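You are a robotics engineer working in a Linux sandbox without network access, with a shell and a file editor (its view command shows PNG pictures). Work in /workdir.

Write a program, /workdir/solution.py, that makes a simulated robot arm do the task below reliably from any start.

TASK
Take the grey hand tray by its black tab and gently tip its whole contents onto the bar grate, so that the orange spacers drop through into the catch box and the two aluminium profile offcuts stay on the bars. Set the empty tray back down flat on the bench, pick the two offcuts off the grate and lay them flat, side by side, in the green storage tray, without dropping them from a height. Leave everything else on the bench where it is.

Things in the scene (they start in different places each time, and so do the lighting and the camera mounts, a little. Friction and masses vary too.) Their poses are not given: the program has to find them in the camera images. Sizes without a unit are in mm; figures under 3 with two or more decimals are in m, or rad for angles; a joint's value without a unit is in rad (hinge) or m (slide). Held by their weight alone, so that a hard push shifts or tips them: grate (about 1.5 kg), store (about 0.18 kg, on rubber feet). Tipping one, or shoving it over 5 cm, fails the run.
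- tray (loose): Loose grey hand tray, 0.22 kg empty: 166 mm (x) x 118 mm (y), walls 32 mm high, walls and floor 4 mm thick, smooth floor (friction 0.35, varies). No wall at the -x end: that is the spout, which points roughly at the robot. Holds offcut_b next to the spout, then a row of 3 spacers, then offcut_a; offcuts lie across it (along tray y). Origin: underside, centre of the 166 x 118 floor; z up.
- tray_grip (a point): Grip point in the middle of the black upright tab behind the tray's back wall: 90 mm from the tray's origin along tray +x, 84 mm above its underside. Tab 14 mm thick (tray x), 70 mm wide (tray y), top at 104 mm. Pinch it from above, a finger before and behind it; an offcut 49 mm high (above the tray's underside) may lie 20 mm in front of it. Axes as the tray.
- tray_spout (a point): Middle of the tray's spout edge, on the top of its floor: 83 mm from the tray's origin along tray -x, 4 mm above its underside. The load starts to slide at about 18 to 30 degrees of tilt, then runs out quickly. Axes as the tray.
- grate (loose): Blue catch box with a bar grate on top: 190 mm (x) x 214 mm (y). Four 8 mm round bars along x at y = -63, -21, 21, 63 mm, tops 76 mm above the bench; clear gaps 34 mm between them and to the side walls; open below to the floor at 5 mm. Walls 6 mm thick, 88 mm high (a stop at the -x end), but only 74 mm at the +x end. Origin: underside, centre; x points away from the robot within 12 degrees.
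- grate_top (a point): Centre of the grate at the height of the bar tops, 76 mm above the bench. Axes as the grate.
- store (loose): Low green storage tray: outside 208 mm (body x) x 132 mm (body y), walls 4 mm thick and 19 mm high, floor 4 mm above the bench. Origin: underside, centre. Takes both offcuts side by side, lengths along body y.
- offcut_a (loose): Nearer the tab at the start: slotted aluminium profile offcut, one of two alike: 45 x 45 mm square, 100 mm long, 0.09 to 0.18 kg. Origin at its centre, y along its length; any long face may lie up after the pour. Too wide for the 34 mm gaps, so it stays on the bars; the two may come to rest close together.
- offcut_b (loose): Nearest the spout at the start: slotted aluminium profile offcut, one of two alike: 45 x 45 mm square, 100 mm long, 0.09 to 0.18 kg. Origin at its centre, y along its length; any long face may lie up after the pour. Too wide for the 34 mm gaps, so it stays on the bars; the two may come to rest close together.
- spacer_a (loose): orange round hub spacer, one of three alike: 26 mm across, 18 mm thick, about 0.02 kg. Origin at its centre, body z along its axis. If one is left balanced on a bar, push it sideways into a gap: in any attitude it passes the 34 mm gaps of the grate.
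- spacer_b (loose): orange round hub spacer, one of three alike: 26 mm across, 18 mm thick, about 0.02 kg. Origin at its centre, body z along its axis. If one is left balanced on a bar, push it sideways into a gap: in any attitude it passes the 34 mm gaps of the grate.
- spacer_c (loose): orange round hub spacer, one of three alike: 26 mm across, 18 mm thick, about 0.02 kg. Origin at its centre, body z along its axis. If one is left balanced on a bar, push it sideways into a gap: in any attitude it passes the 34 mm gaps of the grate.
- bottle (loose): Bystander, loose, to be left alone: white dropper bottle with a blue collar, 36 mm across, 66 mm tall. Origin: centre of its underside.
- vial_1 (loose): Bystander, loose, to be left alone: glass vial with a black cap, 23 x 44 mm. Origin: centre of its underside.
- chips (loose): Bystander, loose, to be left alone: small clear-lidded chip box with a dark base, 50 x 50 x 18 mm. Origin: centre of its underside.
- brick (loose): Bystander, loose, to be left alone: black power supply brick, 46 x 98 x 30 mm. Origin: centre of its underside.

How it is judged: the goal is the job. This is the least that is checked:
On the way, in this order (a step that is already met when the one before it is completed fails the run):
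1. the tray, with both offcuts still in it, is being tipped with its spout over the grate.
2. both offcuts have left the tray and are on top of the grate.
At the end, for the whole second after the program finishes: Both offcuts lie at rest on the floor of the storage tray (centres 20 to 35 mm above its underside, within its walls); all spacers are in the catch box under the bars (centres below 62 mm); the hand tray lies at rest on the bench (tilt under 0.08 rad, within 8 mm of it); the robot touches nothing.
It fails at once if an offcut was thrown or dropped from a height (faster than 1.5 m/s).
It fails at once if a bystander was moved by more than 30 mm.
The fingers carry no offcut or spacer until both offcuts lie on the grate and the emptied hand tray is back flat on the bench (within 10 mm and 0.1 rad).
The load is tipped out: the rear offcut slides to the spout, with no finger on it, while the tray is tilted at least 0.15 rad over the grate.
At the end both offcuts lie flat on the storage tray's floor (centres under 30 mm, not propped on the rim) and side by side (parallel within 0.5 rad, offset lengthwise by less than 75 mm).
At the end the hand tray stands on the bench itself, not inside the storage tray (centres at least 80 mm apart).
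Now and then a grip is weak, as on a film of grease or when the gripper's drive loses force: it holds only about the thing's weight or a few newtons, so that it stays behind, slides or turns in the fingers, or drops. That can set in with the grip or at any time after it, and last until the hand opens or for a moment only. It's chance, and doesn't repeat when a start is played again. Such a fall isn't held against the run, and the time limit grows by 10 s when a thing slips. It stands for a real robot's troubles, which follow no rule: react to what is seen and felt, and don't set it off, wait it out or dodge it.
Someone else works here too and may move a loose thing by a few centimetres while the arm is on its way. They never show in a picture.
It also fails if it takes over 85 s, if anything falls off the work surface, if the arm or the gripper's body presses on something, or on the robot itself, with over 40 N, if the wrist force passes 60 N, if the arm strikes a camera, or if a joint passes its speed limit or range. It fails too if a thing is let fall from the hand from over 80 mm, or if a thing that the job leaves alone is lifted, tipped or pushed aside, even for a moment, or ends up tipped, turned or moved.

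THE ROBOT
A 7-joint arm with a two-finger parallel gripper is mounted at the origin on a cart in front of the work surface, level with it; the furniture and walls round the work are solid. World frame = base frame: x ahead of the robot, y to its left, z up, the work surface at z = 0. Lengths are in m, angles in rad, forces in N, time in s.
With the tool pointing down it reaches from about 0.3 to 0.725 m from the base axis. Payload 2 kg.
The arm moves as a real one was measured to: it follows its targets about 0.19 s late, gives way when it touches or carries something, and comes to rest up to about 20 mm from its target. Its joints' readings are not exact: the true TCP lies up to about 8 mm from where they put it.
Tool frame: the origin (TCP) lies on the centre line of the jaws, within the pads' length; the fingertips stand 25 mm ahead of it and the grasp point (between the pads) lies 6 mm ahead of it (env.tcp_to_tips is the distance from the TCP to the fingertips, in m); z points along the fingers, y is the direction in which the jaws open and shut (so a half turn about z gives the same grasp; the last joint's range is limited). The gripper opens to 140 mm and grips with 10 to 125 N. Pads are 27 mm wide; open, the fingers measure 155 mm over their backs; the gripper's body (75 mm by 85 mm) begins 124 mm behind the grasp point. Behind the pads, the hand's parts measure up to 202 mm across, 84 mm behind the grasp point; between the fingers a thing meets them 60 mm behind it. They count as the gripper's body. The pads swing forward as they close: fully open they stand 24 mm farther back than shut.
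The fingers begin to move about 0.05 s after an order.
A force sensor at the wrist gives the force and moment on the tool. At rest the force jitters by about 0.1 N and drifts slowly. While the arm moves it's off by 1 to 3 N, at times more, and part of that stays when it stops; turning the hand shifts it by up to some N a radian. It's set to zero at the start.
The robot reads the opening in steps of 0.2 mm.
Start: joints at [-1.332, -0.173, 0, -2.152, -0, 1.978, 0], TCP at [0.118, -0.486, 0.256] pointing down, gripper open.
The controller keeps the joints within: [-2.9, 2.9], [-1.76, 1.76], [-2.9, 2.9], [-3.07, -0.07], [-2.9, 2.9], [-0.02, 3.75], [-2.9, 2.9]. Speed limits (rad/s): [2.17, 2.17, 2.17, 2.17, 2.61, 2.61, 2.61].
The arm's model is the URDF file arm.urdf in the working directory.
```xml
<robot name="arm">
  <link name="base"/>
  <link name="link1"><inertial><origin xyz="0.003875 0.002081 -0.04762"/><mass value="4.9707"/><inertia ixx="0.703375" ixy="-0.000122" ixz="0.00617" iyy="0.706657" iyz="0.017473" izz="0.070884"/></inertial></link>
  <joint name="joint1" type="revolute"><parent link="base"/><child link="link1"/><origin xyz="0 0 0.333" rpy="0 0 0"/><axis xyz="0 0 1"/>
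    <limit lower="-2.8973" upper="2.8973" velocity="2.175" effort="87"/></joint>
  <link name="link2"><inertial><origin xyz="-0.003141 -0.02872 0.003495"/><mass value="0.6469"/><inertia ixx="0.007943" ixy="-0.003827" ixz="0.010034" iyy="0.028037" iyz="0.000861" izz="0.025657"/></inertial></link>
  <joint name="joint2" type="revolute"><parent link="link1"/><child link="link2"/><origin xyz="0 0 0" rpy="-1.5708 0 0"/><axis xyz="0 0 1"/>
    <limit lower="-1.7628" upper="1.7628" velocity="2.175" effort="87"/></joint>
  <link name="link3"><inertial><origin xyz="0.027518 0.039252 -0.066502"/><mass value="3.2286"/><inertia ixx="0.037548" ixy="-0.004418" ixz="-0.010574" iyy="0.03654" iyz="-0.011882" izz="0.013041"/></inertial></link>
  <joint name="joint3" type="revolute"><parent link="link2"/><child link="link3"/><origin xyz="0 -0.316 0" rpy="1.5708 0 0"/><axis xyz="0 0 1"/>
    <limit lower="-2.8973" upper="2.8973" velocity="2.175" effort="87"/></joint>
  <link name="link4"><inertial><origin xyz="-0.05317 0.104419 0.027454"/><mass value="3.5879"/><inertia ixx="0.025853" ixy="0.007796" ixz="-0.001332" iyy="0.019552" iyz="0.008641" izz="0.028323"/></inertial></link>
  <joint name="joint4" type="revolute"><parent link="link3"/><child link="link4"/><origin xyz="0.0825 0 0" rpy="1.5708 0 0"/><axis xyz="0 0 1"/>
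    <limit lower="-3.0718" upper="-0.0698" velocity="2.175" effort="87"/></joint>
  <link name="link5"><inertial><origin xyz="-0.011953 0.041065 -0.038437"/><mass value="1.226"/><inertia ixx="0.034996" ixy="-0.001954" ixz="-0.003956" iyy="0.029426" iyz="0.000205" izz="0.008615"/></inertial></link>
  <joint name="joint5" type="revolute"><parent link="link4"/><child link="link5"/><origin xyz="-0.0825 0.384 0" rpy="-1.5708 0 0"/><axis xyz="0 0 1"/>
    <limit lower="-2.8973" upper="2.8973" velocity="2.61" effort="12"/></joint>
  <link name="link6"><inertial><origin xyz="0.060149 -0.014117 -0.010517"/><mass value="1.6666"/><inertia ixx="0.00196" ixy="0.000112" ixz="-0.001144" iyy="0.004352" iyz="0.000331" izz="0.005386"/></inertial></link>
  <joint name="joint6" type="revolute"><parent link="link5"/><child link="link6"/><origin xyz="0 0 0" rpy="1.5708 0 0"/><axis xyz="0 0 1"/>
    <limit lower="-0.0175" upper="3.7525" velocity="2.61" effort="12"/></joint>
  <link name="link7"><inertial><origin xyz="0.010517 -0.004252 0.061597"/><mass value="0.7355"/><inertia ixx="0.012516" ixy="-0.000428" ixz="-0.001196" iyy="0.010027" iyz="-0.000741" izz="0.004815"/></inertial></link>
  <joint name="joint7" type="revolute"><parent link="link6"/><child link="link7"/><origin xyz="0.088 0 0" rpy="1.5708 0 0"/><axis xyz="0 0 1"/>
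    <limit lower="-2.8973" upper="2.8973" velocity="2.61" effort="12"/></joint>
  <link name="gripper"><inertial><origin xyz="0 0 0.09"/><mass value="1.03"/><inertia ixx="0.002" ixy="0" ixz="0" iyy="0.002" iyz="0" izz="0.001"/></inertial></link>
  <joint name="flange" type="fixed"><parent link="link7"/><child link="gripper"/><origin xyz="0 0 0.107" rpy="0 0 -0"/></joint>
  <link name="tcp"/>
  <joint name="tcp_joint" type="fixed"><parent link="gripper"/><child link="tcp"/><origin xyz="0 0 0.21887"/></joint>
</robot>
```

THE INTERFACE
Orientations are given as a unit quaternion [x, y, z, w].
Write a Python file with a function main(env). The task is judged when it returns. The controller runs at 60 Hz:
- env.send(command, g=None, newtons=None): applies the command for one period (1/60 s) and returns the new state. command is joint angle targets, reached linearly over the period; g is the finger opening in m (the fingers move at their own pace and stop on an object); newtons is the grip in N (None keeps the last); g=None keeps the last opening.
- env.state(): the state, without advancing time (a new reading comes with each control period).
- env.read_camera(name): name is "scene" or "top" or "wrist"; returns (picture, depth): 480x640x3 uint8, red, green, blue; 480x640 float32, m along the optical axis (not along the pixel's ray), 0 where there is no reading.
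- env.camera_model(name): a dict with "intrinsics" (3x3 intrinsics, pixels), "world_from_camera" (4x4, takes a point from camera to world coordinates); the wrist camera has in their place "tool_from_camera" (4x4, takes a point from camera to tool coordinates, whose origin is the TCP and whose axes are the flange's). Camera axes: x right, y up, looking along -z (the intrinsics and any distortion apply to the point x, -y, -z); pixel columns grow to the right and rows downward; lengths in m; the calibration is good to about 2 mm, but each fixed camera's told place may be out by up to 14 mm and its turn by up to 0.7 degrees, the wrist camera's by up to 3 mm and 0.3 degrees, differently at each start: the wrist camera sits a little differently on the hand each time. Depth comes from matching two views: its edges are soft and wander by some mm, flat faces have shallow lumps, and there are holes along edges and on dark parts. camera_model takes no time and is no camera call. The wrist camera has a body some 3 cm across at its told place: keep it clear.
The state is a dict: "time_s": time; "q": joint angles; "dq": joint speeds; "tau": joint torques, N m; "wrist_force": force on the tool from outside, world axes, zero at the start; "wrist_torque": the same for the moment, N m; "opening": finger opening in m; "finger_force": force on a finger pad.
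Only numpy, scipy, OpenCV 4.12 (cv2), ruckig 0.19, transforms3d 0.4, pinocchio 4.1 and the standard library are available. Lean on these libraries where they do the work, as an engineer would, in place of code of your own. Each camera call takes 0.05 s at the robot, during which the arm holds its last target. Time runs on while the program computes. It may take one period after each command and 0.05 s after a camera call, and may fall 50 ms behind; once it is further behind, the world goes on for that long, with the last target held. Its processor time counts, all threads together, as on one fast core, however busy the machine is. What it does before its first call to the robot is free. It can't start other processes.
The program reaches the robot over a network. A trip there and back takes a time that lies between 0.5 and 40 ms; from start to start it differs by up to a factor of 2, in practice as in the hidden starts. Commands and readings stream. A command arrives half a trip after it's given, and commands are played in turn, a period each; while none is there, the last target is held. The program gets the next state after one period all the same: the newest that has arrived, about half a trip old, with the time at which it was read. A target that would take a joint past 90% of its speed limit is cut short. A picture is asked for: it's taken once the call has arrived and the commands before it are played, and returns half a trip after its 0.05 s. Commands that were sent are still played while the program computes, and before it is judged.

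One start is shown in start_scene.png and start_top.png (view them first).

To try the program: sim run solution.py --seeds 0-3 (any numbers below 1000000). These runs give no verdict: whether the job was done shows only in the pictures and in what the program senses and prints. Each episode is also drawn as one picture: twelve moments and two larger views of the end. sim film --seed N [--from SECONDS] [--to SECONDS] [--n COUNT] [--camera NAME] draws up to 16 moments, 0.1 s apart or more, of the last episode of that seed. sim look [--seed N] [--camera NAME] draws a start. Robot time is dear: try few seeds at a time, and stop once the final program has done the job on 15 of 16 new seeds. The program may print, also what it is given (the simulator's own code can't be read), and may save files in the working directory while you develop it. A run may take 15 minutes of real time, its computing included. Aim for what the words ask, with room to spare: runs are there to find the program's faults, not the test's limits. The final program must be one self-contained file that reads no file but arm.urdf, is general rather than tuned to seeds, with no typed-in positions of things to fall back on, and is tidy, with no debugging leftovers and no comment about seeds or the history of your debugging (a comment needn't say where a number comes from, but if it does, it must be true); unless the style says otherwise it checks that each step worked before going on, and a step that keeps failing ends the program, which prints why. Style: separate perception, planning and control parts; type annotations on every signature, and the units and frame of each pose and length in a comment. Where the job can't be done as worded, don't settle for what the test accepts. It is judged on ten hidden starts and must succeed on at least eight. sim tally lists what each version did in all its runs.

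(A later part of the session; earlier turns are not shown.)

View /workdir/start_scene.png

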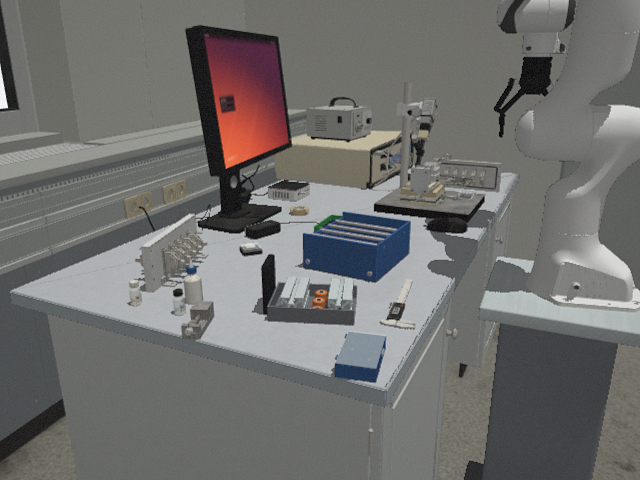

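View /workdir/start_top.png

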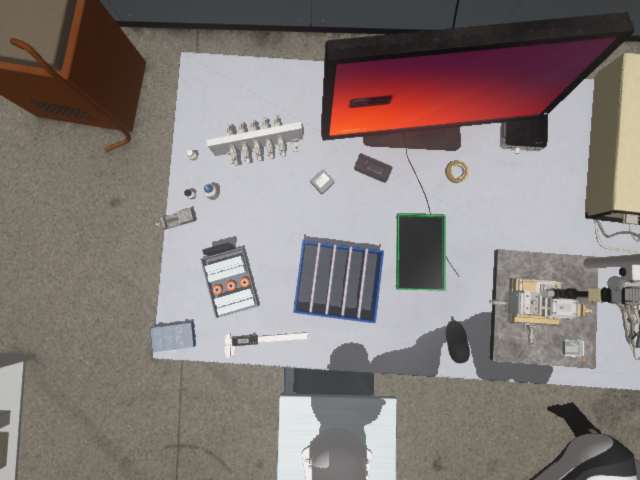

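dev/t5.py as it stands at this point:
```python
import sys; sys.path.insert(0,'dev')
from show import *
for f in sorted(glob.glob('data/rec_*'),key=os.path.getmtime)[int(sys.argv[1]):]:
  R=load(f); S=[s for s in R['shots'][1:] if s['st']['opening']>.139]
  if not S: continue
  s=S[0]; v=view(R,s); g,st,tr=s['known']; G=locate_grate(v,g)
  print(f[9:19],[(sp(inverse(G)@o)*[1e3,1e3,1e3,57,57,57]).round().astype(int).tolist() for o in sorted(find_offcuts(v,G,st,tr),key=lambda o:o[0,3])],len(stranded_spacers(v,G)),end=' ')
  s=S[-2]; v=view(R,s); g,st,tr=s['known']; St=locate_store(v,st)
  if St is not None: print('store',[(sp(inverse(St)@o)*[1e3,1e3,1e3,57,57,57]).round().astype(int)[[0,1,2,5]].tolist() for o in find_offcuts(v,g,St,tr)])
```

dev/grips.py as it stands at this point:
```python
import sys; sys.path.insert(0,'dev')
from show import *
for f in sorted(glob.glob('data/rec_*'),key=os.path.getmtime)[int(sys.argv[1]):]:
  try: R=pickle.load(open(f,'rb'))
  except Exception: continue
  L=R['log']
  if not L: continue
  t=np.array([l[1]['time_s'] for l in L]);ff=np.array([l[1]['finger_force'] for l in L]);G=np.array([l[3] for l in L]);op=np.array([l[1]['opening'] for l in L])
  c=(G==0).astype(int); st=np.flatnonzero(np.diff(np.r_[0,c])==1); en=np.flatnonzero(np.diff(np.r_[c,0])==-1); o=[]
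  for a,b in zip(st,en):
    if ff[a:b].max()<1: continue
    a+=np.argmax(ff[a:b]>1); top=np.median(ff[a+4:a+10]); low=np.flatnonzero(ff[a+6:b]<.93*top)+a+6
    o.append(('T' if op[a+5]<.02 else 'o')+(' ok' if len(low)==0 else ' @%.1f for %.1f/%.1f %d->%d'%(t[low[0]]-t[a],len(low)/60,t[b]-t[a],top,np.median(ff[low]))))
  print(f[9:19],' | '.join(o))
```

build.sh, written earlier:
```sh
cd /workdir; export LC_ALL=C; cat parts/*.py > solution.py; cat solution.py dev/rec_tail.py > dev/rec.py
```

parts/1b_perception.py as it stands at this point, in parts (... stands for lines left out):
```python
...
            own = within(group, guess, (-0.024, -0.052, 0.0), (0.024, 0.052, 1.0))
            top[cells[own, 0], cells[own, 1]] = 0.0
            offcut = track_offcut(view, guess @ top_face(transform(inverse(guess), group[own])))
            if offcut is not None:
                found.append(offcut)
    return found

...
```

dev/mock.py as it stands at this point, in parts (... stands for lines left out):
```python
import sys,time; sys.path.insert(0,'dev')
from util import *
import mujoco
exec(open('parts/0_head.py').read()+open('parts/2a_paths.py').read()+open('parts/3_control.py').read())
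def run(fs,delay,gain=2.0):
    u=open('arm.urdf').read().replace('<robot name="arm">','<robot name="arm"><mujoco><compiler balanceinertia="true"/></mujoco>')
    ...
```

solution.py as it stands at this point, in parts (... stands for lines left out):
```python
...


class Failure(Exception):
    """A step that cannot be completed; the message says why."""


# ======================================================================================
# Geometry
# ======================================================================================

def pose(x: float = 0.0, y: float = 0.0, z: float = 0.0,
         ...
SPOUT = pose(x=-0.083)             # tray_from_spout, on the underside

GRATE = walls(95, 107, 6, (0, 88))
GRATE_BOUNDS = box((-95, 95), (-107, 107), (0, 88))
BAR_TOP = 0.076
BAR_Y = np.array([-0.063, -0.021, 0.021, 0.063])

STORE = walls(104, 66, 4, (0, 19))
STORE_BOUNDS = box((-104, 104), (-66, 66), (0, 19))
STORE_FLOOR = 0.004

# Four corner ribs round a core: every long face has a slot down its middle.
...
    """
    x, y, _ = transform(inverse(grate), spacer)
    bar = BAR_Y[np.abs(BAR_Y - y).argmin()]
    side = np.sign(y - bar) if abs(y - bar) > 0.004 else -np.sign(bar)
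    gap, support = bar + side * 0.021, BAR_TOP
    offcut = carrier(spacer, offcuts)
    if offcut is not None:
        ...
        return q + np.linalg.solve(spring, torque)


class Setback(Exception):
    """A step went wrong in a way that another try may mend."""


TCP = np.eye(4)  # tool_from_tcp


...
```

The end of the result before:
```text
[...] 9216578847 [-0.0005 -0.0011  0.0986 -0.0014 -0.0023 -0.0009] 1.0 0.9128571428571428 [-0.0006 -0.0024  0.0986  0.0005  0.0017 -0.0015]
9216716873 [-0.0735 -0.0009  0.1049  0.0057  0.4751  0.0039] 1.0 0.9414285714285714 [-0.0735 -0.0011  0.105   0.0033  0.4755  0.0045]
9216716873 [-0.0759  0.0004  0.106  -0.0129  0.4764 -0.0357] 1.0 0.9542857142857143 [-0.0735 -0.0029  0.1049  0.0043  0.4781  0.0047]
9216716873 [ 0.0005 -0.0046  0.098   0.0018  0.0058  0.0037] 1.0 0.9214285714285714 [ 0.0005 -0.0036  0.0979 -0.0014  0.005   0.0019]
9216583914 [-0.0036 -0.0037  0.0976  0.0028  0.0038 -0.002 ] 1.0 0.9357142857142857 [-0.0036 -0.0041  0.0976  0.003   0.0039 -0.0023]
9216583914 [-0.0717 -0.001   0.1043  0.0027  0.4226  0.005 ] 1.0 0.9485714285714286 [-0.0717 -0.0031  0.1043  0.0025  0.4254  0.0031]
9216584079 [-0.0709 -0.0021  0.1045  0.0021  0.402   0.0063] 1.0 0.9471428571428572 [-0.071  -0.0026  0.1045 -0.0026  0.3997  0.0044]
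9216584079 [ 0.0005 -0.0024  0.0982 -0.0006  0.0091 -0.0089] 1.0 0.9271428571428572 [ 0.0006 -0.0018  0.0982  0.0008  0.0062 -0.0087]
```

```bash
cd /workdir; python - <<'E'
def sub(p,a,b):
    s=open(p).read(); assert a in s,(p,a); open(p,'w').write(s.replace(a,b))
p='parts/1b_perception.py'
sub(p,'> 0.38','> 0.41')
sub(p,'''            if offcut is not None:
                found''','''            if offcut is not None and all(difference(offcut, o)[0] > 0.04 for o in found):
                found''')
E
sh dev/build.sh; cat dev/rec.py - > dev/f_s.py <<'E'
_ss=stranded_spacers; _n=[0]
def stranded_spacers(view,grate):
    r=_ss(view,grate); _n[0]+=1
    if _n[0] in (3,4): return [transform(grate,[(-.076,.063,.096),(.01,-.02,.094)][_n[0]-3])]
    return r
E
sim run dev/f_s.py --seeds 5; sim run dev/rec.py --seeds 1,14,30; python dev/t5.py -4; python dev/grips.py -4; python dev/show.py -4 "range(17,20)" >/dev/null; sim film --seed 5 --from 49 --to 60 --n 16 --camera wrist
```

View /workdir/data/m2.png

```text
seed 5: ran (61.09 s, 1.18 s of it while the program computed)
  peaks (forces smoothed over 0.04 s; joint_speed as a share of its limit): {'wrist_N': 13.28, 'joint_speed': 0.57}
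  printed:
      7.6 s  holding the tray
     17.6 s  the tray is empty
     23.3 s  the empty tray is back on the bench
     46.0 s  both offcuts lie in the store
     50.8 s  clearing the bars: a spacer was left on a bar
     57.4 s  clearing the bars: a spacer was left on a bar
     59.3 s  done
    /workdir/data/rec_9218332539.pkl
seed 5 drawn, picture: /workdir/pics/film_22_5.png
1 run
seed 1: ran (49.57 s, 1.02 s of it while the program computed)
  peaks (forces smoothed over 0.04 s; joint_speed as a share of its limit): {'wrist_N': 10.65, 'joint_speed': 0.56}
  printed:
      7.6 s  holding the tray
     17.6 s  the tray is empty
     22.9 s  the empty tray is back on the bench
     46.0 s  both offcuts lie in the store
     47.7 s  done
    /workdir/data/rec_9218419256.pkl
seed 14: ran (55.9 s, 1.1 s of it while the program computed)
  peaks (forces smoothed over 0.04 s; joint_speed as a share of its limit): {'wrist_N': 11.56, 'joint_speed': 0.53}
  printed:
      6.6 s  emptying the tray: the grip on the tab is weak
     13.6 s  holding the tray
     23.9 s  the tray is empty
     29.5 s  the empty tray is back on the bench
     52.5 s  both offcuts lie in the store
     54.1 s  done
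    /workdir/data/rec_9218432686.pkl
seed 30: ran (48.79 s, 0.71 s of it while the program computed)
  peaks (forces smoothed over 0.04 s; joint_speed as a share of its limit): {'wrist_N': 10.53, 'joint_speed': 0.57}
  printed:
      7.3 s  holding the tray
     17.2 s  the tray is empty
     22.6 s  the empty tray is back on the bench
     45.4 s  both offcuts lie in the store
     47.1 s  done
    /workdir/data/rec_9218422279.pkl
seed 1 drawn, picture: /workdir/pics/film_25_1.png
seed 14 drawn, picture: /workdir/pics/film_25_14.png
seed 30 drawn, picture: /workdir/pics/film_25_30.png
3 run
9218332539 [[-65, 0, 98, 0, 0, -1], [-4, -2, 98, 0, 0, -1]] 0 store [[-31, 1, 26, 1], [38, -1, 26, 0]]
9218419256 [[-69, -1, 98, 0, 0, 0], [2, -3, 98, 0, 0, 0]] 0 store [[-34, -3, 27, 0], [36, -2, 27, 0]]
9218422279 [[-66, 0, 98, 0, 0, -2], [3, -5, 98, 0, 0, -1]] 0 store [[-32, 0, 26, 1], [37, 1, 26, 0]]
9218432686 [[-68, -1, 99, 0, 0, 0], [2, -1, 99, 0, 0, 0]] 0 store [[-34, 1, 27, 0], [36, 1, 27, 0]]
9218332539 T ok | o ok | o ok
9218419256 T ok | o @0.3 for 4.7/5.0 89->29 | o ok
9218422279 T ok | o ok | o ok
9218432686 T @0.2 for 1.2/1.5 116->8 | T ok | o ok | o ok
picture: /workdir/pics/part_3_5.png
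```

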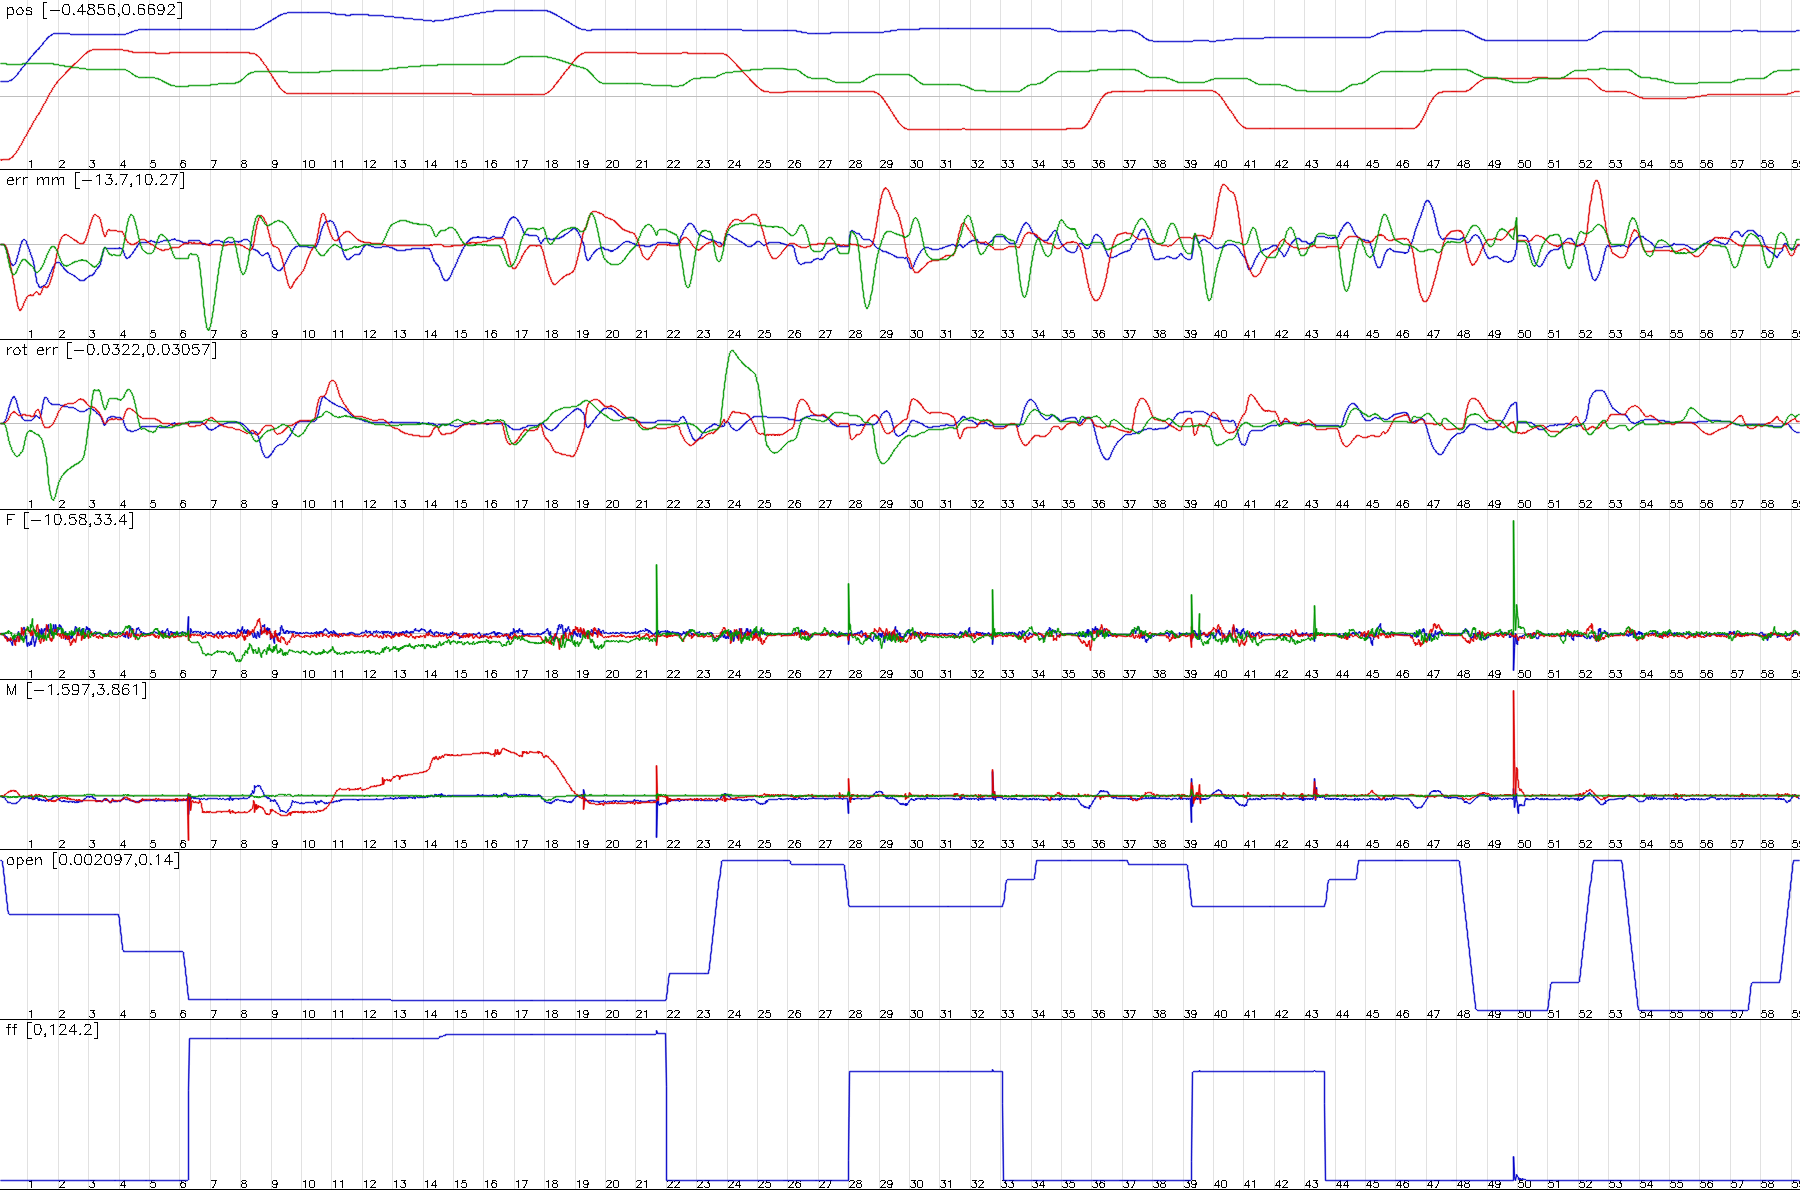

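```bash
cd /workdir; python - <<'E'
def sub(p,a,b):
    s=open(p).read(); assert a in s,(p,a); open(p,'w').write(s.replace(a,b))
p='parts/2b_plans.py'
sub(p,'''    side = np.sign(y - bar) if abs(y - bar) > 0.004 else -np.sign(bar)
''','''    outer = abs(bar) == BAR_Y.max()  # there is no room for the fingers between it and the wall
    side = np.copysign(1.0, bar if outer else y - bar)
''')
sub(p,'-0.071)','-0.068)')
sub('parts/1_perception.py','GRATE_BOUNDS = box((-95, 95), (-107, 107), (0, 88))\n','')
sub('parts/1_perception.py','STORE_BOUNDS = box((-104, 104), (-66, 66), (0, 19))\n','')
sub('parts/3b_arm.py','''class Setback(Exception):
    """A step went wrong in a way that another try may mend."""


''','')
sub('parts/0_head.py','''the message says why."""
''','''the message says why."""


class Setback(Exception):
    """A step went wrong in a way that another try may mend."""
''')
E
sh dev/build.sh; awk 'length>100{print FILENAME": "FNR": "length}' solution.py; cat -n solution.py | sed -n 1,620p
```

```bash
cd /workdir; sleep 1; cat -n solution.py | sed -n '620,960p'
```

```bash
cd /workdir; sleep 1; cat -n solution.py | sed -n '960,$p'
```

```text
solution.py: 225: 101
solution.py: 582: 101
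solution.py: 882: 101
solution.py: 1111: 101
solution.py: 1192: 101
solution.py: 1297: 103
     1	"""Tip the hand tray onto the grate, set it back down, and move both offcuts to the store.
     2	
     3	Units are m, rad, N and s throughout. A Pose is a 4x4 matrix; `a_from_b` takes points from frame
     4	b to frame a, and a pose named after a thing is world_from_thing. The world frame is the robot's
     5	base frame, with the bench at z = 0. The things' own frames are those of the task description.
     6	
     7	Parts: geometry, perception (pictures to poses), planning (poses to paths), control (paths to
     8	joint targets) and the task, which strings them together and checks each step.
     9	"""
    10	from __future__ import annotations
    11	
    12	from collections import deque
    13	from dataclasses import dataclass
    14	from typing import Any, Callable, Sequence
    15	
    16	import cv2
    17	import numpy as np
    18	import pinocchio as pin
    19	from numpy.typing import ArrayLike, NDArray
    20	from ruckig import InputParameter, Ruckig, Trajectory
    21	from scipy.interpolate import CubicSpline
    22	from scipy.spatial import cKDTree
    23	from scipy.spatial.transform import Rotation
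    24	
    25	Array = NDArray[np.floating]
    26	Mask = NDArray[np.bool_]
    27	Pose = NDArray[np.floating]
    28	
    29	
    30	class Failure(Exception):
    31	    """A step that cannot be completed; the message says why."""
    32	
    33	
    34	class Setback(Exception):
    35	    """A step went wrong in a way that another try may mend."""
    36	
    37	
    38	# ======================================================================================
    39	# Geometry
    40	# ======================================================================================
    41	
    42	def pose(x: float = 0.0, y: float = 0.0, z: float = 0.0,
    43	         yaw: float = 0.0, pitch: float = 0.0, roll: float = 0.0) -> Pose:
    44	    """Pose from a position (m) and z-y-x Euler angles (rad), both in the parent frame."""
    45	    turn = pin.rpy.rpyToMatrix(np.array([roll, pitch, yaw], float))
    46	    return pin.SE3(turn, np.array([x, y, z], float)).homogeneous
    47	
    48	
    49	def inverse(a_from_b: Pose) -> Pose:
    50	    return np.linalg.inv(a_from_b)
    51	
    52	
    53	def transform(a_from_b: Pose, points: ArrayLike) -> Array:
    54	    """Points (..., 3; m) taken from frame b to frame a."""
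    55	    return np.asarray(points) @ a_from_b[:3, :3].T + a_from_b[:3, 3]
    56	
    57	
    58	def yaw_of(frame: Pose) -> float:
    59	    """Heading (rad) of the frame's x axis about the parent's z."""
    60	    return float(np.arctan2(frame[1, 0], frame[0, 0]))
    61	
    62	
    63	def tilt_of(frame: Pose) -> float:
    64	    """Angle (rad) between the frame's z axis and the parent's."""
    65	    return float(np.arccos(np.clip(frame[2, 2], -1.0, 1.0)))
    66	
    67	
    68	def raised(frame: Pose, height: float) -> Pose:
    69	    """The frame moved up by `height` (m, parent z)."""
    70	    return pose(z=height) @ frame
    71	
    72	
    73	def at_height(frame: Pose, z: float) -> Pose:
    74	    """The frame moved straight up or down to `z` (m, parent frame)."""
    75	    return raised(frame, z - frame[2, 3])
    76	
    77	
    78	def difference(a: Pose, b: Pose) -> tuple[float, float]:
    79	    """Distance (m) and angle (rad) between two poses in the same frame."""
    80	    return (float(np.linalg.norm(a[:3, 3] - b[:3, 3])),
    81	            float(np.linalg.norm(pin.log3(a[:3, :3].T @ b[:3, :3]))))
    82	
    83	
    84	def ground_distance(a: Pose, b: Pose) -> float:
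    85	    """Distance (m) between two world poses, seen from above."""
    86	    return float(np.linalg.norm(a[:2, 3] - b[:2, 3]))
    87	
    88	
    89	def within(points: Array, frame: Pose, low: ArrayLike, high: ArrayLike) -> Mask:
    90	    """Which points (n, 3; m) lie in the box from `low` to `high` (m, in `frame`)."""
    91	    local = transform(inverse(frame), points)
    92	    return np.all((local >= low) & (local <= high), axis=1)
    93	
    94	
    95	# ======================================================================================
    96	# The things (m, each in its own frame)
    97	# ======================================================================================
    98	
    99	def box(x: tuple[float, float], y: tuple[float, float], z: tuple[float, float]) -> Array:
   100	    """Low and high corner (2, 3; m) of a box from its extents in mm."""
   101	    return np.array([x, y, z], float).T / 1000
   102	
   103	
   104	def walls(x: float, y: float, thickness: float, z: tuple[float, float]) -> list[Array]:
   105	    """The +y, -y, +x and -x walls of an open box with outer half sizes `x`, `y` (all in mm)."""
   106	    return [box((-x, x), (y - thickness, y), z), box((-x, x), (-y, thickness - y), z),
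   107	            box((x - thickness, x), (-y, y), z), box((-x, thickness - x), (-y, y), z)]
   108	
   109	
   110	TRAY = [*walls(83, 59, 4, (0, 32))[:3], box((-83, 83), (-59, 59), (0, 4)),
   111	        box((83, 97), (-35, 35), (0, 104))]
   112	TRAY_LOAD_TOP = box((-110, 68), (-55, 55), (49, 49))    # where the offcuts' tops may be
   113	TRAY_LOAD_SIDES = box((-110, 70), (-51, 51), (10, 44))  # where the rest of the load may be
   114	TRAY_INSIDE = box((-83, 79), (-55, 55), (0, 53))
   115	TRAY_LEVELS = np.array([0.004, 0.049])                  # of the floor and the offcuts' tops
   116	TRAY_BOUNDS = box((-83, 97), (-59, 59), (0, 104))
   117	TAB_TOP = pose(x=0.090, z=0.104)   # tray_from_tab_top
   118	TAB_GRIP = pose(x=0.090, z=0.084)  # tray_from_grip_point
   119	TAB_THICKNESS = 0.014
   120	SPOUT = pose(x=-0.083)             # tray_from_spout, on the underside
   121	
   122	GRATE = walls(95, 107, 6, (0, 88))
   123	BAR_TOP = 0.076
   124	BAR_Y = np.array([-0.063, -0.021, 0.021, 0.063])
   125	
   126	STORE = walls(104, 66, 4, (0, 19))
   127	STORE_FLOOR = 0.004
   128	
   129	# Four corner ribs round a core: every long face has a slot down its middle.
   130	OFFCUT = [box(x, (-50, 50), z) for x in ((-22.5, -5), (5, 22.5)) for z in ((-22.5, -5), (5, 22.5))]
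   131	OFFCUT.append(box((-12, 12), (-50, 50), (-12, 12)))
   132	OFFCUT_BOUNDS = box((-22.5, 22.5), (-50, 50), (-22.5, 22.5))
   133	OFFCUT_TOP = box((-22, 22), (-50, 50), (18, 27))
   134	OFFCUT_HALF = 0.0225
   135	
   136	SPACERS = 3
   137	SPACER_RADIUS = 0.013
   138	
   139	
   140	# ======================================================================================
   141	# Perception
   142	# ======================================================================================
   143	
   144	@dataclass
   145	class View:
   146	    """What a picture shows above the bench: world points (n, 3; m) and their colour classes."""
   147	    points: Array
   148	    camera: Pose
   149	    blue: Mask
   150	    green: Mask
   151	    orange: Mask
   152	    dark: Mask
   153	
   154	    @property
   155	    def grey(self) -> Mask:
   156	        """Points of no marked colour, from black to white."""
   157	        return ~(self.blue | self.green | self.orange)
   158	
   159	    @property
   160	    def height(self) -> Array:
   161	        return self.points[:, 2]
   162	
   163	
   164	def colour_classes(colours: NDArray[np.uint8],
   165	                   bench: NDArray[np.uint8]) -> tuple[Mask, Mask, Mask, Mask]:
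   166	    """Blue, green, orange and dark among `colours` (n, 3), with the `bench` taken as white."""
   167	    white = np.percentile(bench, 85, axis=0).astype(np.float32)
   168	    r, g, b = colours.T / white[:, None]
   169	    value = np.maximum(np.maximum(r, g), b)
   170	    blue = (b - r > np.maximum(0.2 * value, 0.06)) & (b > g)
   171	    green = g - np.maximum(r, b) > np.maximum(0.15 * value, 0.05)
   172	    orange = (r - b > np.maximum(0.35 * value, 0.15)) & (r - g > 0.18 * value)
   173	    return blue, green, orange, (value < 0.5) & ~(blue | green | orange)
   174	
   175	
   176	def unproject(depth: Array, intrinsics: Array) -> Array:
   177	    """Camera-frame point (rows, columns, 3; m) of every pixel."""
   178	    rows, columns = np.indices(depth.shape, dtype=np.float32, sparse=True)
   179	    (fx, _, cx), (_, fy, cy), _ = intrinsics.astype(np.float32)
   180	    return np.dstack([(columns - cx) / fx * depth, (cy - rows) / fy * depth, -depth])
   181	
   182	
   183	def levelling(points: Array, pivot: Array) -> Pose:
   184	    """The turn about `pivot` and the lift that put the bench in `points` (world, m) at z = 0."""
   185	    sample = points[::max(1, len(points) // 4000)].astype(float) - [pivot[0], pivot[1], 0.0]
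   186	    sample = sample[(np.abs(sample[:, 2]) < 0.04) & (np.hypot(*sample[:, :2].T) < 0.5)]
   187	    if len(sample) < 200:
   188	        raise Failure("the bench is not in the picture")
   189	    basis = np.c_[sample[:, :2], np.ones(len(sample))]
   190	    plane = np.array([0.0, 0.0, np.median(sample[:, 2])])
   191	    for band in (0.012, 0.008, 0.005, 0.003, 0.002, 0.002):
   192	        on_bench = np.abs(sample[:, 2] - basis @ plane) < band
   193	        plane = np.linalg.lstsq(basis[on_bench], sample[on_bench, 2], rcond=None)[0]
   194	    turn = pose(pitch=np.arctan(plane[0]), roll=-np.arctan(plane[1]))
   195	    return pose(*(pivot - [0.0, 0.0, plane[2]])) @ turn @ pose(*-pivot)
   196	
   197	
   198	def make_view(picture: NDArray[np.uint8], depth: Array, intrinsics: Array, camera: Pose,
   199	              tool: Pose | None = None, opening: float = 0.0) -> tuple[View, Pose]:
   200	    """A picture levelled on the bench, and the world-frame correction that levelled it.
   201	
   202	    For the wrist camera, `tool` (the TCP's world pose) and `opening` (m) cut the gripper out.
   203	    """
   204	    local = unproject(depth, intrinsics)
   205	    keep = (depth > 0) & (depth < 1.6)
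   206	    pivot = camera[:3, 3] * [1.0, 1.0, 0.0]
   207	    if tool is not None:
   208	        pivot = tool[:3, 3]
   209	        x, y, z = cv2.split(cv2.transform(local, (inverse(tool) @ camera)[:3]))
   210	        in_jaws = (z > -0.035) & ((np.abs(y) < opening / 2 - 0.005) | (np.abs(x) > 0.021))
   211	        gripper = keep & (z < 0.028) & (np.abs(x) < 0.06) & (np.abs(y) < 0.115) & ~in_jaws
   212	        keep &= cv2.dilate(gripper.astype(np.uint8), np.ones((11, 11), np.uint8)) == 0
   213	    correction = levelling(transform(camera, local[::5, ::5][keep[::5, ::5]]), pivot)
   214	    camera = correction @ camera
   215	    world = cv2.transform(local, camera[:3])
   216	    height = world[..., 2]
   217	    index = np.flatnonzero(keep & (height > 0.002) & (height < 0.3))
   218	    bench = picture[::5, ::5][(keep & (np.abs(height) < 0.003))[::5, ::5]]
   219	    classes = colour_classes(picture.reshape(-1, 3)[index], bench)
   220	    return View(world.reshape(-1, 3)[index], camera, *classes), correction
   221	
   222	
   223	def thinned(points: Array, count: int) -> Array:
   224	    """At most `count` of the points, evenly picked."""
   225	    return points[np.linspace(0, len(points) - 1, min(count, len(points))).astype(int)].astype(float)
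   226	
   227	
   228	def clusters(points: Array, cell: float) -> list[Array]:
   229	    """World points (m) in groups that touch on a ground grid of `cell` (m), largest first."""
   230	    if len(points) == 0:
   231	        return []
   232	    cells = ((points[:, :2] - points[:, :2].min(axis=0)) / cell).astype(int)
   233	    grid = np.zeros(cells.max(axis=0) + 1, np.uint8)
   234	    grid[cells[:, 0], cells[:, 1]] = 1
   235	    labels = cv2.connectedComponents(grid)[1][cells[:, 0], cells[:, 1]]
   236	    sizes = np.bincount(labels)
   237	    return [points[labels == label] for label in np.argsort(-sizes)[:12] if sizes[label] > 0]
   238	
   239	
   240	def near(points: Array, centre: Array, radius: float) -> Mask:
   241	    """Which world points are within `radius` (m) of `centre`, seen from above."""
   242	    return np.hypot(points[:, 0] - centre[0], points[:, 1] - centre[1]) < radius
   243	
   244	
   245	def visible_faces(boxes: Sequence[Array], eye: Array) -> Array:
   246	    """The faces (n, 2, 3; m; flat boxes) of `boxes` that look towards `eye`, in their frame."""
   247	    faces = []
   248	    for corners in boxes:
   249	        for axis in range(3):
   250	            for side, sign in enumerate((-1, 1)):
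   251	                if sign * (eye[axis] - corners[side, axis]) > 0:
   252	                    faces.append(corners.copy())
   253	                    faces[-1][:, axis] = corners[side, axis]
   254	    return np.array(faces)
   255	
   256	
   257	def fit(boxes: Sequence[Array], points: Array, guess: Pose, camera: Pose, flat: bool,
   258	        scales: Sequence[float] = (0.008, 0.004, 0.002)) -> tuple[Pose, float]:
   259	    """Robust closest-point fit of a thing made of `boxes` to world `points` (m).
   260	
   261	    A `flat` thing only shifts and turns on its support. `scales` (m) are the falling distances
   262	    beyond which a point counts as a stray. Returns the pose and the share of points within 3 mm.
   263	    """
   264	    points = thinned(points, 700)
   265	    free = [0, 1, 5] if flat else list(range(6))
   266	    damping = np.diag(np.array([1.0, 1.0, 1.0, 1e-3, 1e-3, 1e-3])[free])
   267	    for scale in scales:
   268	        faces = visible_faces(boxes, transform(inverse(guess), camera[:3, 3]))
   269	        for _ in range(6):
   270	            local = transform(inverse(guess), points)
   271	            offsets = local[:, None] - np.clip(local[:, None], faces[:, 0], faces[:, 1])
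   272	            nearest = np.einsum("nfk,nfk->nf", offsets, offsets).argmin(axis=1)
   273	            offset = offsets[np.arange(len(local)), nearest]
   274	            distance = np.linalg.norm(offset, axis=1)
   275	            normal = offset / (distance[:, None] + 1e-9)
   276	            jac = np.c_[normal, np.cross(local, normal)][:, free]
   277	            weighted = jac.T / (1 + (distance / scale) ** 2) ** 2
   278	            step = np.zeros(6)
   279	            step[free] = np.linalg.solve(weighted @ jac + damping, weighted @ distance)
   280	            guess = guess @ pin.exp6(step).homogeneous
   281	            if np.abs(step[:3]).max() < 1e-4 and np.abs(step[3:]).max() < 1e-3:
   282	                break
   283	    return guess, float(np.mean(distance < 0.003))
   284	
   285	
   286	def coverage(points: Array, frame: Pose, corners: Array) -> float:
   287	    """Share of the 1 cm patches of a box (m, in `frame`), seen along z, that hold world points."""
   288	    local = transform(inverse(frame), points[within(points, frame, *corners)])
   289	    patches = np.round((corners[1, :2] - corners[0, :2]) / 0.01).astype(int)
   290	    counts = np.histogram2d(local[:, 0], local[:, 1], patches, corners[:, :2].T)[0]
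   291	    return float(np.mean(counts > 0))
< truncated lines 298-354 >
...amera, False, (scale,))
   349	    level = np.abs(transform(inverse(guess), usable)[:, 2:] - TRAY_LEVELS).min(axis=1) < 0.003
   350	    return guess, share if coverage(usable[level], guess, TRAY_INSIDE) > 0.45 else 0.0
   351	
   352	
   353	def track_held_tray(view: View, tool: Pose, expected: Pose) -> Pose | None:
   354	    """The pose of a tray pinched by `tool`; it may have slid or sagged from `expected`."""
   355	    for slide, sag in ((0.0, 0.0), (0.015, 0.0), (0.03, 0.0), (0.0, 0.2), (0.02, 0.2), (0.02, 0.4)):
   356	        guess = expected @ TAB_GRIP @ pose(z=-slide, pitch=-sag) @ inverse(TAB_GRIP)
   357	        tray, share = fit_tray(view, guess)
   358	        if share > GOOD_FIT:
   359	            off_centre = (inverse(tool) @ tray @ TAB_GRIP)[1, 3]  # the jaws keep the tab centred
   360	            return tool @ pose(y=-off_centre) @ inverse(tool) @ tray
   361	    return None
   362	
   363	
   364	def find_tray(view: View, around: Pose) -> Pose | None:
   365	    """The tray's pose, found by its black tab within 0.25 m of the world pose `around`."""
   366	    dark = view.points[view.dark & (view.height > 0.06) & near(view.points, around[:3, 3], 0.25)]
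   367	    groups = [group for group in clusters(dark, 0.006)[:6] if len(group) > 100]
   368	    best, best_share = None, 0.0
   369	    for tab in sorted(groups, key=lambda group: -np.percentile(group[:, 2], 95))[:3]:
   370	        top = tab[tab[:, 2] > np.percentile(tab[:, 2], 95) - 0.010]
   371	        tab_top = at_height(outline(top, long_axis=1), float(np.percentile(top[:, 2], 70)))
   372	        for pitch in (0.0, -0.25, 0.25, -0.5, 0.5):
   373	            found, share = fit_tray(view, tab_top @ pose(pitch=pitch) @ inverse(TAB_TOP))
   374	            if share > best_share and difference(found @ TAB_TOP, tab_top)[0] < 0.025:
   375	                best, best_share = found, share
   376	            if best_share > 0.8:
   377	                return best
   378	    return best if best_share > GOOD_FIT else None
   379	
   380	
   381	def tray_is_empty(view: View, tray: Pose) -> bool:
   382	    """Whether nothing stands on the tray's floor."""
   383	    inside = within(view.points, tray, (-0.078, -0.047, 0.013), (0.070, 0.047, 0.055))
   384	    return np.count_nonzero(inside) < 60
   385	
   386	
   387	def tray_holds_both_offcuts(view: View, tray: Pose) -> bool:
   388	    """Whether more of the tray is filled to the height of an offcut than one alone could fill."""
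   389	    return coverage(view.points, tray, box((-110, 79), (-55, 55), (35, 70))) > 0.41
   390	
   391	
   392	CELL = 0.0025  # m, of the height map that offcuts are searched in
   393	
   394	
   395	def offcut_template(yaw: float) -> Array:
   396	    """What an offcut's top looks like from above: two ribs, a slot, and nothing past the ends."""
   397	    x, y = (np.indices((51, 51)) - 25) * CELL
   398	    across = np.abs(x * np.cos(yaw) + y * np.sin(yaw))
   399	    along = np.abs(y * np.cos(yaw) - x * np.sin(yaw))
   400	    ribs = (along < 0.05) & (across > 0.006) & (across < 0.0215)
   401	    slot = (along < 0.05) & (across < 0.0035)
   402	    ends = (along > 0.052) & (along < 0.058) & (across < 0.0215)
   403	    return ((ribs - 2.0 * slot - 1.0 * ends) / ribs.sum()).astype(np.float32)
   404	
   405	
   406	OFFCUT_TEMPLATES = [(yaw, offcut_template(yaw)) for yaw in np.radians(np.arange(-90, 90, 6))]
   407	
   408	
   409	def slot_up(offcut: Pose) -> Pose:
   410	    """The same offcut, its frame turned so that z is its uppermost face and x points ahead."""
   411	    turns = [offcut @ pose(pitch=k * np.pi / 2) for k in range(4)]
   412	    offcut = max(turns, key=lambda turn: turn[2, 2])
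   413	    return offcut if offcut[0, 0] >= 0 else offcut @ pose(yaw=np.pi)
   414	
   415	
   416	def track_offcut(view: View, guess: Pose) -> Pose | None:
   417	    """An offcut's pose within a few mm of `guess`, if its top is seen there."""
   418	    usable = view.points[view.grey & near(view.points, guess[:3, 3], 0.08)]
   419	    share = 0.0
   420	    for low, high, scales in (((-0.025, -0.062, -0.004), (0.025, 0.062, 0.04), (0.008, 0.004)),
   421	                              ((-0.023, -0.055, 0.0), (0.023, 0.055, 0.028), (0.003, 0.002))):
   422	        points = usable[within(usable, guess, low, high)]
   423	        if len(points) < 400:
   424	            return None
   425	        guess, share = fit(OFFCUT, points, guess, view.camera, False, scales)
   426	    whole = coverage(usable, guess, OFFCUT_TOP) > 0.7
   427	    return slot_up(guess) if share > GOOD_FIT and whole else None
   428	
   429	
   430	def find_offcuts(view: View, grate: Pose, store: Pose, tray: Pose) -> list[Pose]:
   431	    """Poses of the offcuts that lie on or round the grate and the store."""
   432	    points = view.points[view.grey & (view.height > 0.03) & (view.height < 0.16)]
   433	    points = points[near(points, grate[:3, 3], 0.23) | near(points, store[:3, 3], 0.19)]
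   434	    points = points[~within(points, grate, (-0.10, -0.112, 0.0), (0.10, 0.112, 0.092))]
   435	    points = points[~within(points, tray, TRAY_BOUNDS[0] - 0.008, TRAY_BOUNDS[1] + 0.008)]
   436	    found = []
   437	    for group in clusters(points, 0.008)[:4]:
   438	        if len(group) < 400:
   439	            break
   440	        origin = group[:, :2].min(axis=0) - 4 * CELL
   441	        cells = ((group[:, :2] - origin) / CELL).astype(int)
   442	        heights = np.zeros(cells.max(axis=0) + 5, np.float32)
   443	        np.maximum.at(heights, (cells[:, 0], cells[:, 1]), group[:, 2])
   444	        ridge = cv2.morphologyEx(heights, cv2.MORPH_CLOSE, np.ones((9, 9), np.uint8))
   445	        top = ((heights > 0) & (heights > ridge - 0.004)).astype(np.float32)
   446	        for _ in range(2):
   447	            scores = np.array([cv2.filter2D(top, -1, template, borderType=cv2.BORDER_CONSTANT)
   448	                               for _, template in OFFCUT_TEMPLATES])
   449	            k, i, j = np.unravel_index(scores.argmax(), scores.shape)
   450	            if scores[k, i, j] < 0.4:
   451	                break
   452	            guess = pose(*(origin + (np.array([i, j]) + 0.5) * CELL), yaw=OFFCUT_TEMPLATES[k][0])
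   453	            own = within(group, guess, (-0.024, -0.052, 0.0), (0.024, 0.052, 1.0))
   454	            top[cells[own, 0], cells[own, 1]] = 0.0
   455	            offcut = track_offcut(view, guess @ top_face(transform(inverse(guess), group[own])))
   456	            if offcut is not None and all(difference(offcut, o)[0] > 0.04 for o in found):
   457	                found.append(offcut)
   458	    return found
   459	
   460	
   461	def top_face(points: Array) -> Pose:
   462	    """Pose of an offcut centred under z, in the frame of the `points` (m) on its top."""
   463	    basis = np.c_[points[:, :2], np.ones(len(points))]
   464	    keep = np.ones(len(points), bool)
   465	    for band in (0.003, 0.003, 0.002, 0.002):
   466	        plane = np.linalg.lstsq(basis[keep], points[keep, 2], rcond=None)[0]
   467	        keep = points[:, 2] > basis @ plane - band
   468	    return (pose(z=plane[2], pitch=-np.arctan(plane[0]), roll=np.arctan(plane[1]))
   469	            @ pose(z=-OFFCUT_HALF))
   470	
   471	
   472	def stranded_spacers(view: View, grate: Pose) -> list[Array]:
   473	    """World positions (m) of the tops of the spacers that have not dropped through the bars."""
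   474	    orange = view.points[view.orange]
   475	    high = orange[within(orange, grate, (-0.10, -0.11, 0.064), (0.10, 0.11, 0.16))]
   476	    return [np.r_[outline(group, 0)[:2, 3], np.percentile(group[:, 2], 90)]
   477	            for group in clusters(high, 0.003) if len(group) > 40]
   478	
   479	
   480	def spacers_in_box(view: View, grate: Pose) -> int:
   481	    """How many spacers can be seen under the bars."""
   482	    orange = view.points[view.orange]
   483	    points = thinned(orange[within(orange, grate, (-0.09, -0.102, 0.0), (0.09, 0.102, 0.055))], 900)
   484	    count = 0
   485	    while len(points) > 15:
   486	        crowd = cKDTree(points).query_ball_point(points, 1.2 * SPACER_RADIUS, return_length=True)
   487	        if crowd.max() < 15:
   488	            break
   489	        centre = points[crowd == crowd.max()].mean(axis=0)
   490	        points = points[np.linalg.norm(points - centre, axis=1) > 1.5 * SPACER_RADIUS]
   491	        count += 1
   492	        if count == SPACERS:
   493	            break
   494	    return count
   495	
   496	
   497	# ======================================================================================
   498	# Planning
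   499	# ======================================================================================
   500	
   501	PERIOD = 1 / 60  # s
   502	
   503	
   504	@dataclass(frozen=True)
   505	class Pace:
   506	    """Limits of a move."""
   507	    speed: float         # m/s
   508	    acceleration: float  # m/s^2
   509	    turn_rate: float     # rad/s
   510	
   511	
   512	FREE = Pace(0.50, 1.2, 1.5)
   513	CARRY = Pace(0.35, 0.9, 0.9)
   514	APPROACH = Pace(0.12, 0.6, 0.6)
   515	FEEL = Pace(0.06, 0.4, 0.4)
   516	TOUCH = Pace(0.035, 0.3, 0.3)
   517	POUR = Pace(0.045, 0.3, 0.17)
   518	
   519	
   520	def progress(length: float, angle: float, pace: Pace) -> Array:
   521	    """Jerk-limited share (0 to 1) of a leg of `length` (m) and `angle` (rad), per period."""
   522	    length, angle = max(length, 1e-4), max(angle, 1e-4)
   523	    request, trajectory = InputParameter(1), Trajectory(1)
   524	    request.target_position = [1.0]
   525	    request.max_velocity = [min(pace.speed / length, pace.turn_rate / angle)]
   526	    request.max_acceleration = [min(pace.acceleration / length, 3.0 * pace.turn_rate / angle)]
   527	    request.max_jerk = [6.0 * request.max_acceleration[0]]
   528	    Ruckig(1).calculate(request, trajectory)
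   529	    times = np.arange(1, np.ceil(trajectory.duration / PERIOD) + 1) * PERIOD
   530	    return np.array([trajectory.at_time(min(t, trajectory.duration))[0][0] for t in times])
   531	
   532	
   533	def sample_path(waypoints: Sequence[Pose], pace: Pace, blend: float) -> Array:
   534	    """World poses (n, 4, 4), one per period; each leg starts `blend` (m) before the last ends."""
   535	    legs, start = [], 0
   536	    for a, b in zip(waypoints, waypoints[1:]):
   537	        length, angle = difference(a, b)
   538	        share = progress(length, angle, pace)
   539	        legs.append((start, share, b[:3, 3] - a[:3, 3], pin.log3(b[:3, :3] @ a[:3, :3].T)))
   540	        start += int(np.searchsorted(share, 1 - min(0.5, blend / (length + 0.1 * angle + 1e-6))))
   541	    count = max(first + len(share) for first, share, _, _ in legs)
   542	    path = np.tile(waypoints[0], (count, 1, 1))
   543	    for first, share, shift, turn in legs:
   544	        done = np.r_[np.zeros(first), share, np.ones(count - first - len(share))][:, None]
   545	        path[:, :3, 3] += done * shift
   546	        path[:, :3, :3] = Rotation.from_rotvec(done * turn).as_matrix() @ path[:, :3, :3]
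   547	    return path
   548	
   549	
   550	DOWN = pose(roll=np.pi)   # a tool that points down, its x along the parent's x
   551	QUARTER = pose(yaw=np.pi / 2)
   552	
   553	# tray_from_tool: jaws along the tray, fingertips 45 mm down the tab, clear above the load.
   554	TAB_GRASP = TAB_GRIP @ QUARTER @ DOWN
   555	CARRY_HEIGHT = 0.104      # of a carried thing's underside: above the grate's walls
   556	OVER_OFFCUTS = 0.138      # the same, above offcuts that lie on the bars
   557	SPOUT_HEIGHT = BAR_TOP + 0.002  # low, so that the offcuts slide off without rolling over
   558	SPOUT_START = -0.020      # grate x: leaves room for one offcut before the stop
   559	SPOUT_END = 0.070         # grate x: leaves room for both, with the spacers between
   560	SAFE_TILT = 0.20          # rad, short of where the load starts to slide
   561	POUR_TILT = 0.63          # rad, well past it
   562	PAD_OVERLAP = 0.026       # of the pads on an offcut: the fingertips stay above the store's rim
   563	HOVER = 0.057             # above its place in the store, an offcut clears the other one
   564	OFFCUT_PITCH = 0.070      # between the centres of the offcuts in the store
   565	
   566	
   567	def fingertips(opening: float) -> float:
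   568	    """How far (m) the fingertips stand ahead of the TCP at an opening (m); the pads swing."""
   569	    return 0.025 - (0.1 - np.sqrt(0.1 ** 2 - (opening / 2 - 0.005) ** 2))
   570	
   571	
   572	def upright(frame: Pose, lean: float = 0.0) -> Pose:
   573	    """The world pose turned about its origin until its z is within `lean` (rad) of vertical."""
   574	    axis = np.cross(frame[:3, 2], [0.0, 0.0, 1.0])
   575	    turn = axis / (np.linalg.norm(axis) + 1e-9) * max(0.0, tilt_of(frame) - lean)
   576	    result = frame.copy()
   577	    result[:3, :3] = pin.exp3(turn) @ frame[:3, :3]
   578	    return result
   579	
   580	
   581	def tray_viewpoint(tray: Pose) -> Pose:
   582	    """World pose of the tool from which the wrist camera sees a tray that is, or fell from, here."""
   583	    tab = at_height(upright(tray), min(tray[2, 3], BAR_TOP)) @ TAB_TOP
   584	    tool = tab @ pose(x=-0.02, z=0.11) @ QUARTER @ DOWN
   585	    tool[:2, 3] *= min(1.0, 0.64 / np.linalg.norm(tool[:2, 3]))  # within easy reach
   586	    return tool
   587	
   588	
   589	def tab_grasp(tray: Pose) -> Pose:
   590	    """World pose of the tool on the tab; on a tilted tray the jaws pull the tab straight."""
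   591	    tab = tray @ TAB_GRASP @ DOWN
   592	    leans_out = tab[0, 2] > 0
   593	    return upright(tab, 0.25 if leans_out else 0.6) @ DOWN
   594	
   595	
   596	def pouring(grate: Pose, x: float, z: float, tilt: float) -> Pose:
   597	    """World pose of the spout at `x`, `z` (m, grate frame), tipped down by `tilt` (rad)."""
   598	    return grate @ pose(x=x, z=z, pitch=-tilt)
   599	
   600	
   601	def tray_spot(home: Pose, obstacles: Array, grate: Pose) -> Pose:
   602	    """The world pose nearest to `home` where the tray clears the grate and `obstacles` (m)."""
   603	    rim = np.vstack([np.linspace(wall[0], wall[1], 40) for wall in GRATE])
   604	    blocked = cKDTree(np.vstack([obstacles, transform(grate, rim)])[:, :2])
   605	    footprint = np.mgrid[-0.083:0.098:0.015, -0.059:0.060:0.0147, 0:1].reshape(3, -1).T
   606	    spots = [home @ pose(x, y) for x in np.arange(-3, 4) * 0.012 for y in np.arange(-4, 5) * 0.012]
   607	
   608	    def cost(spot: Pose) -> float:
   609	        clearance = blocked.query(transform(spot, footprint)[:, :2])[0].min()
   610	        return difference(spot, home)[0] + 10 * max(0.0, 0.025 - clearance)
   611	
   612	    return min(spots, key=cost)
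   613	
   614	
   615	@dataclass
   616	class Grasp:
   617	    """A way to pick an offcut; widths in m."""
   618	    offcut_from_tool: Pose
   619	    width: float
   620	    opening: float
```

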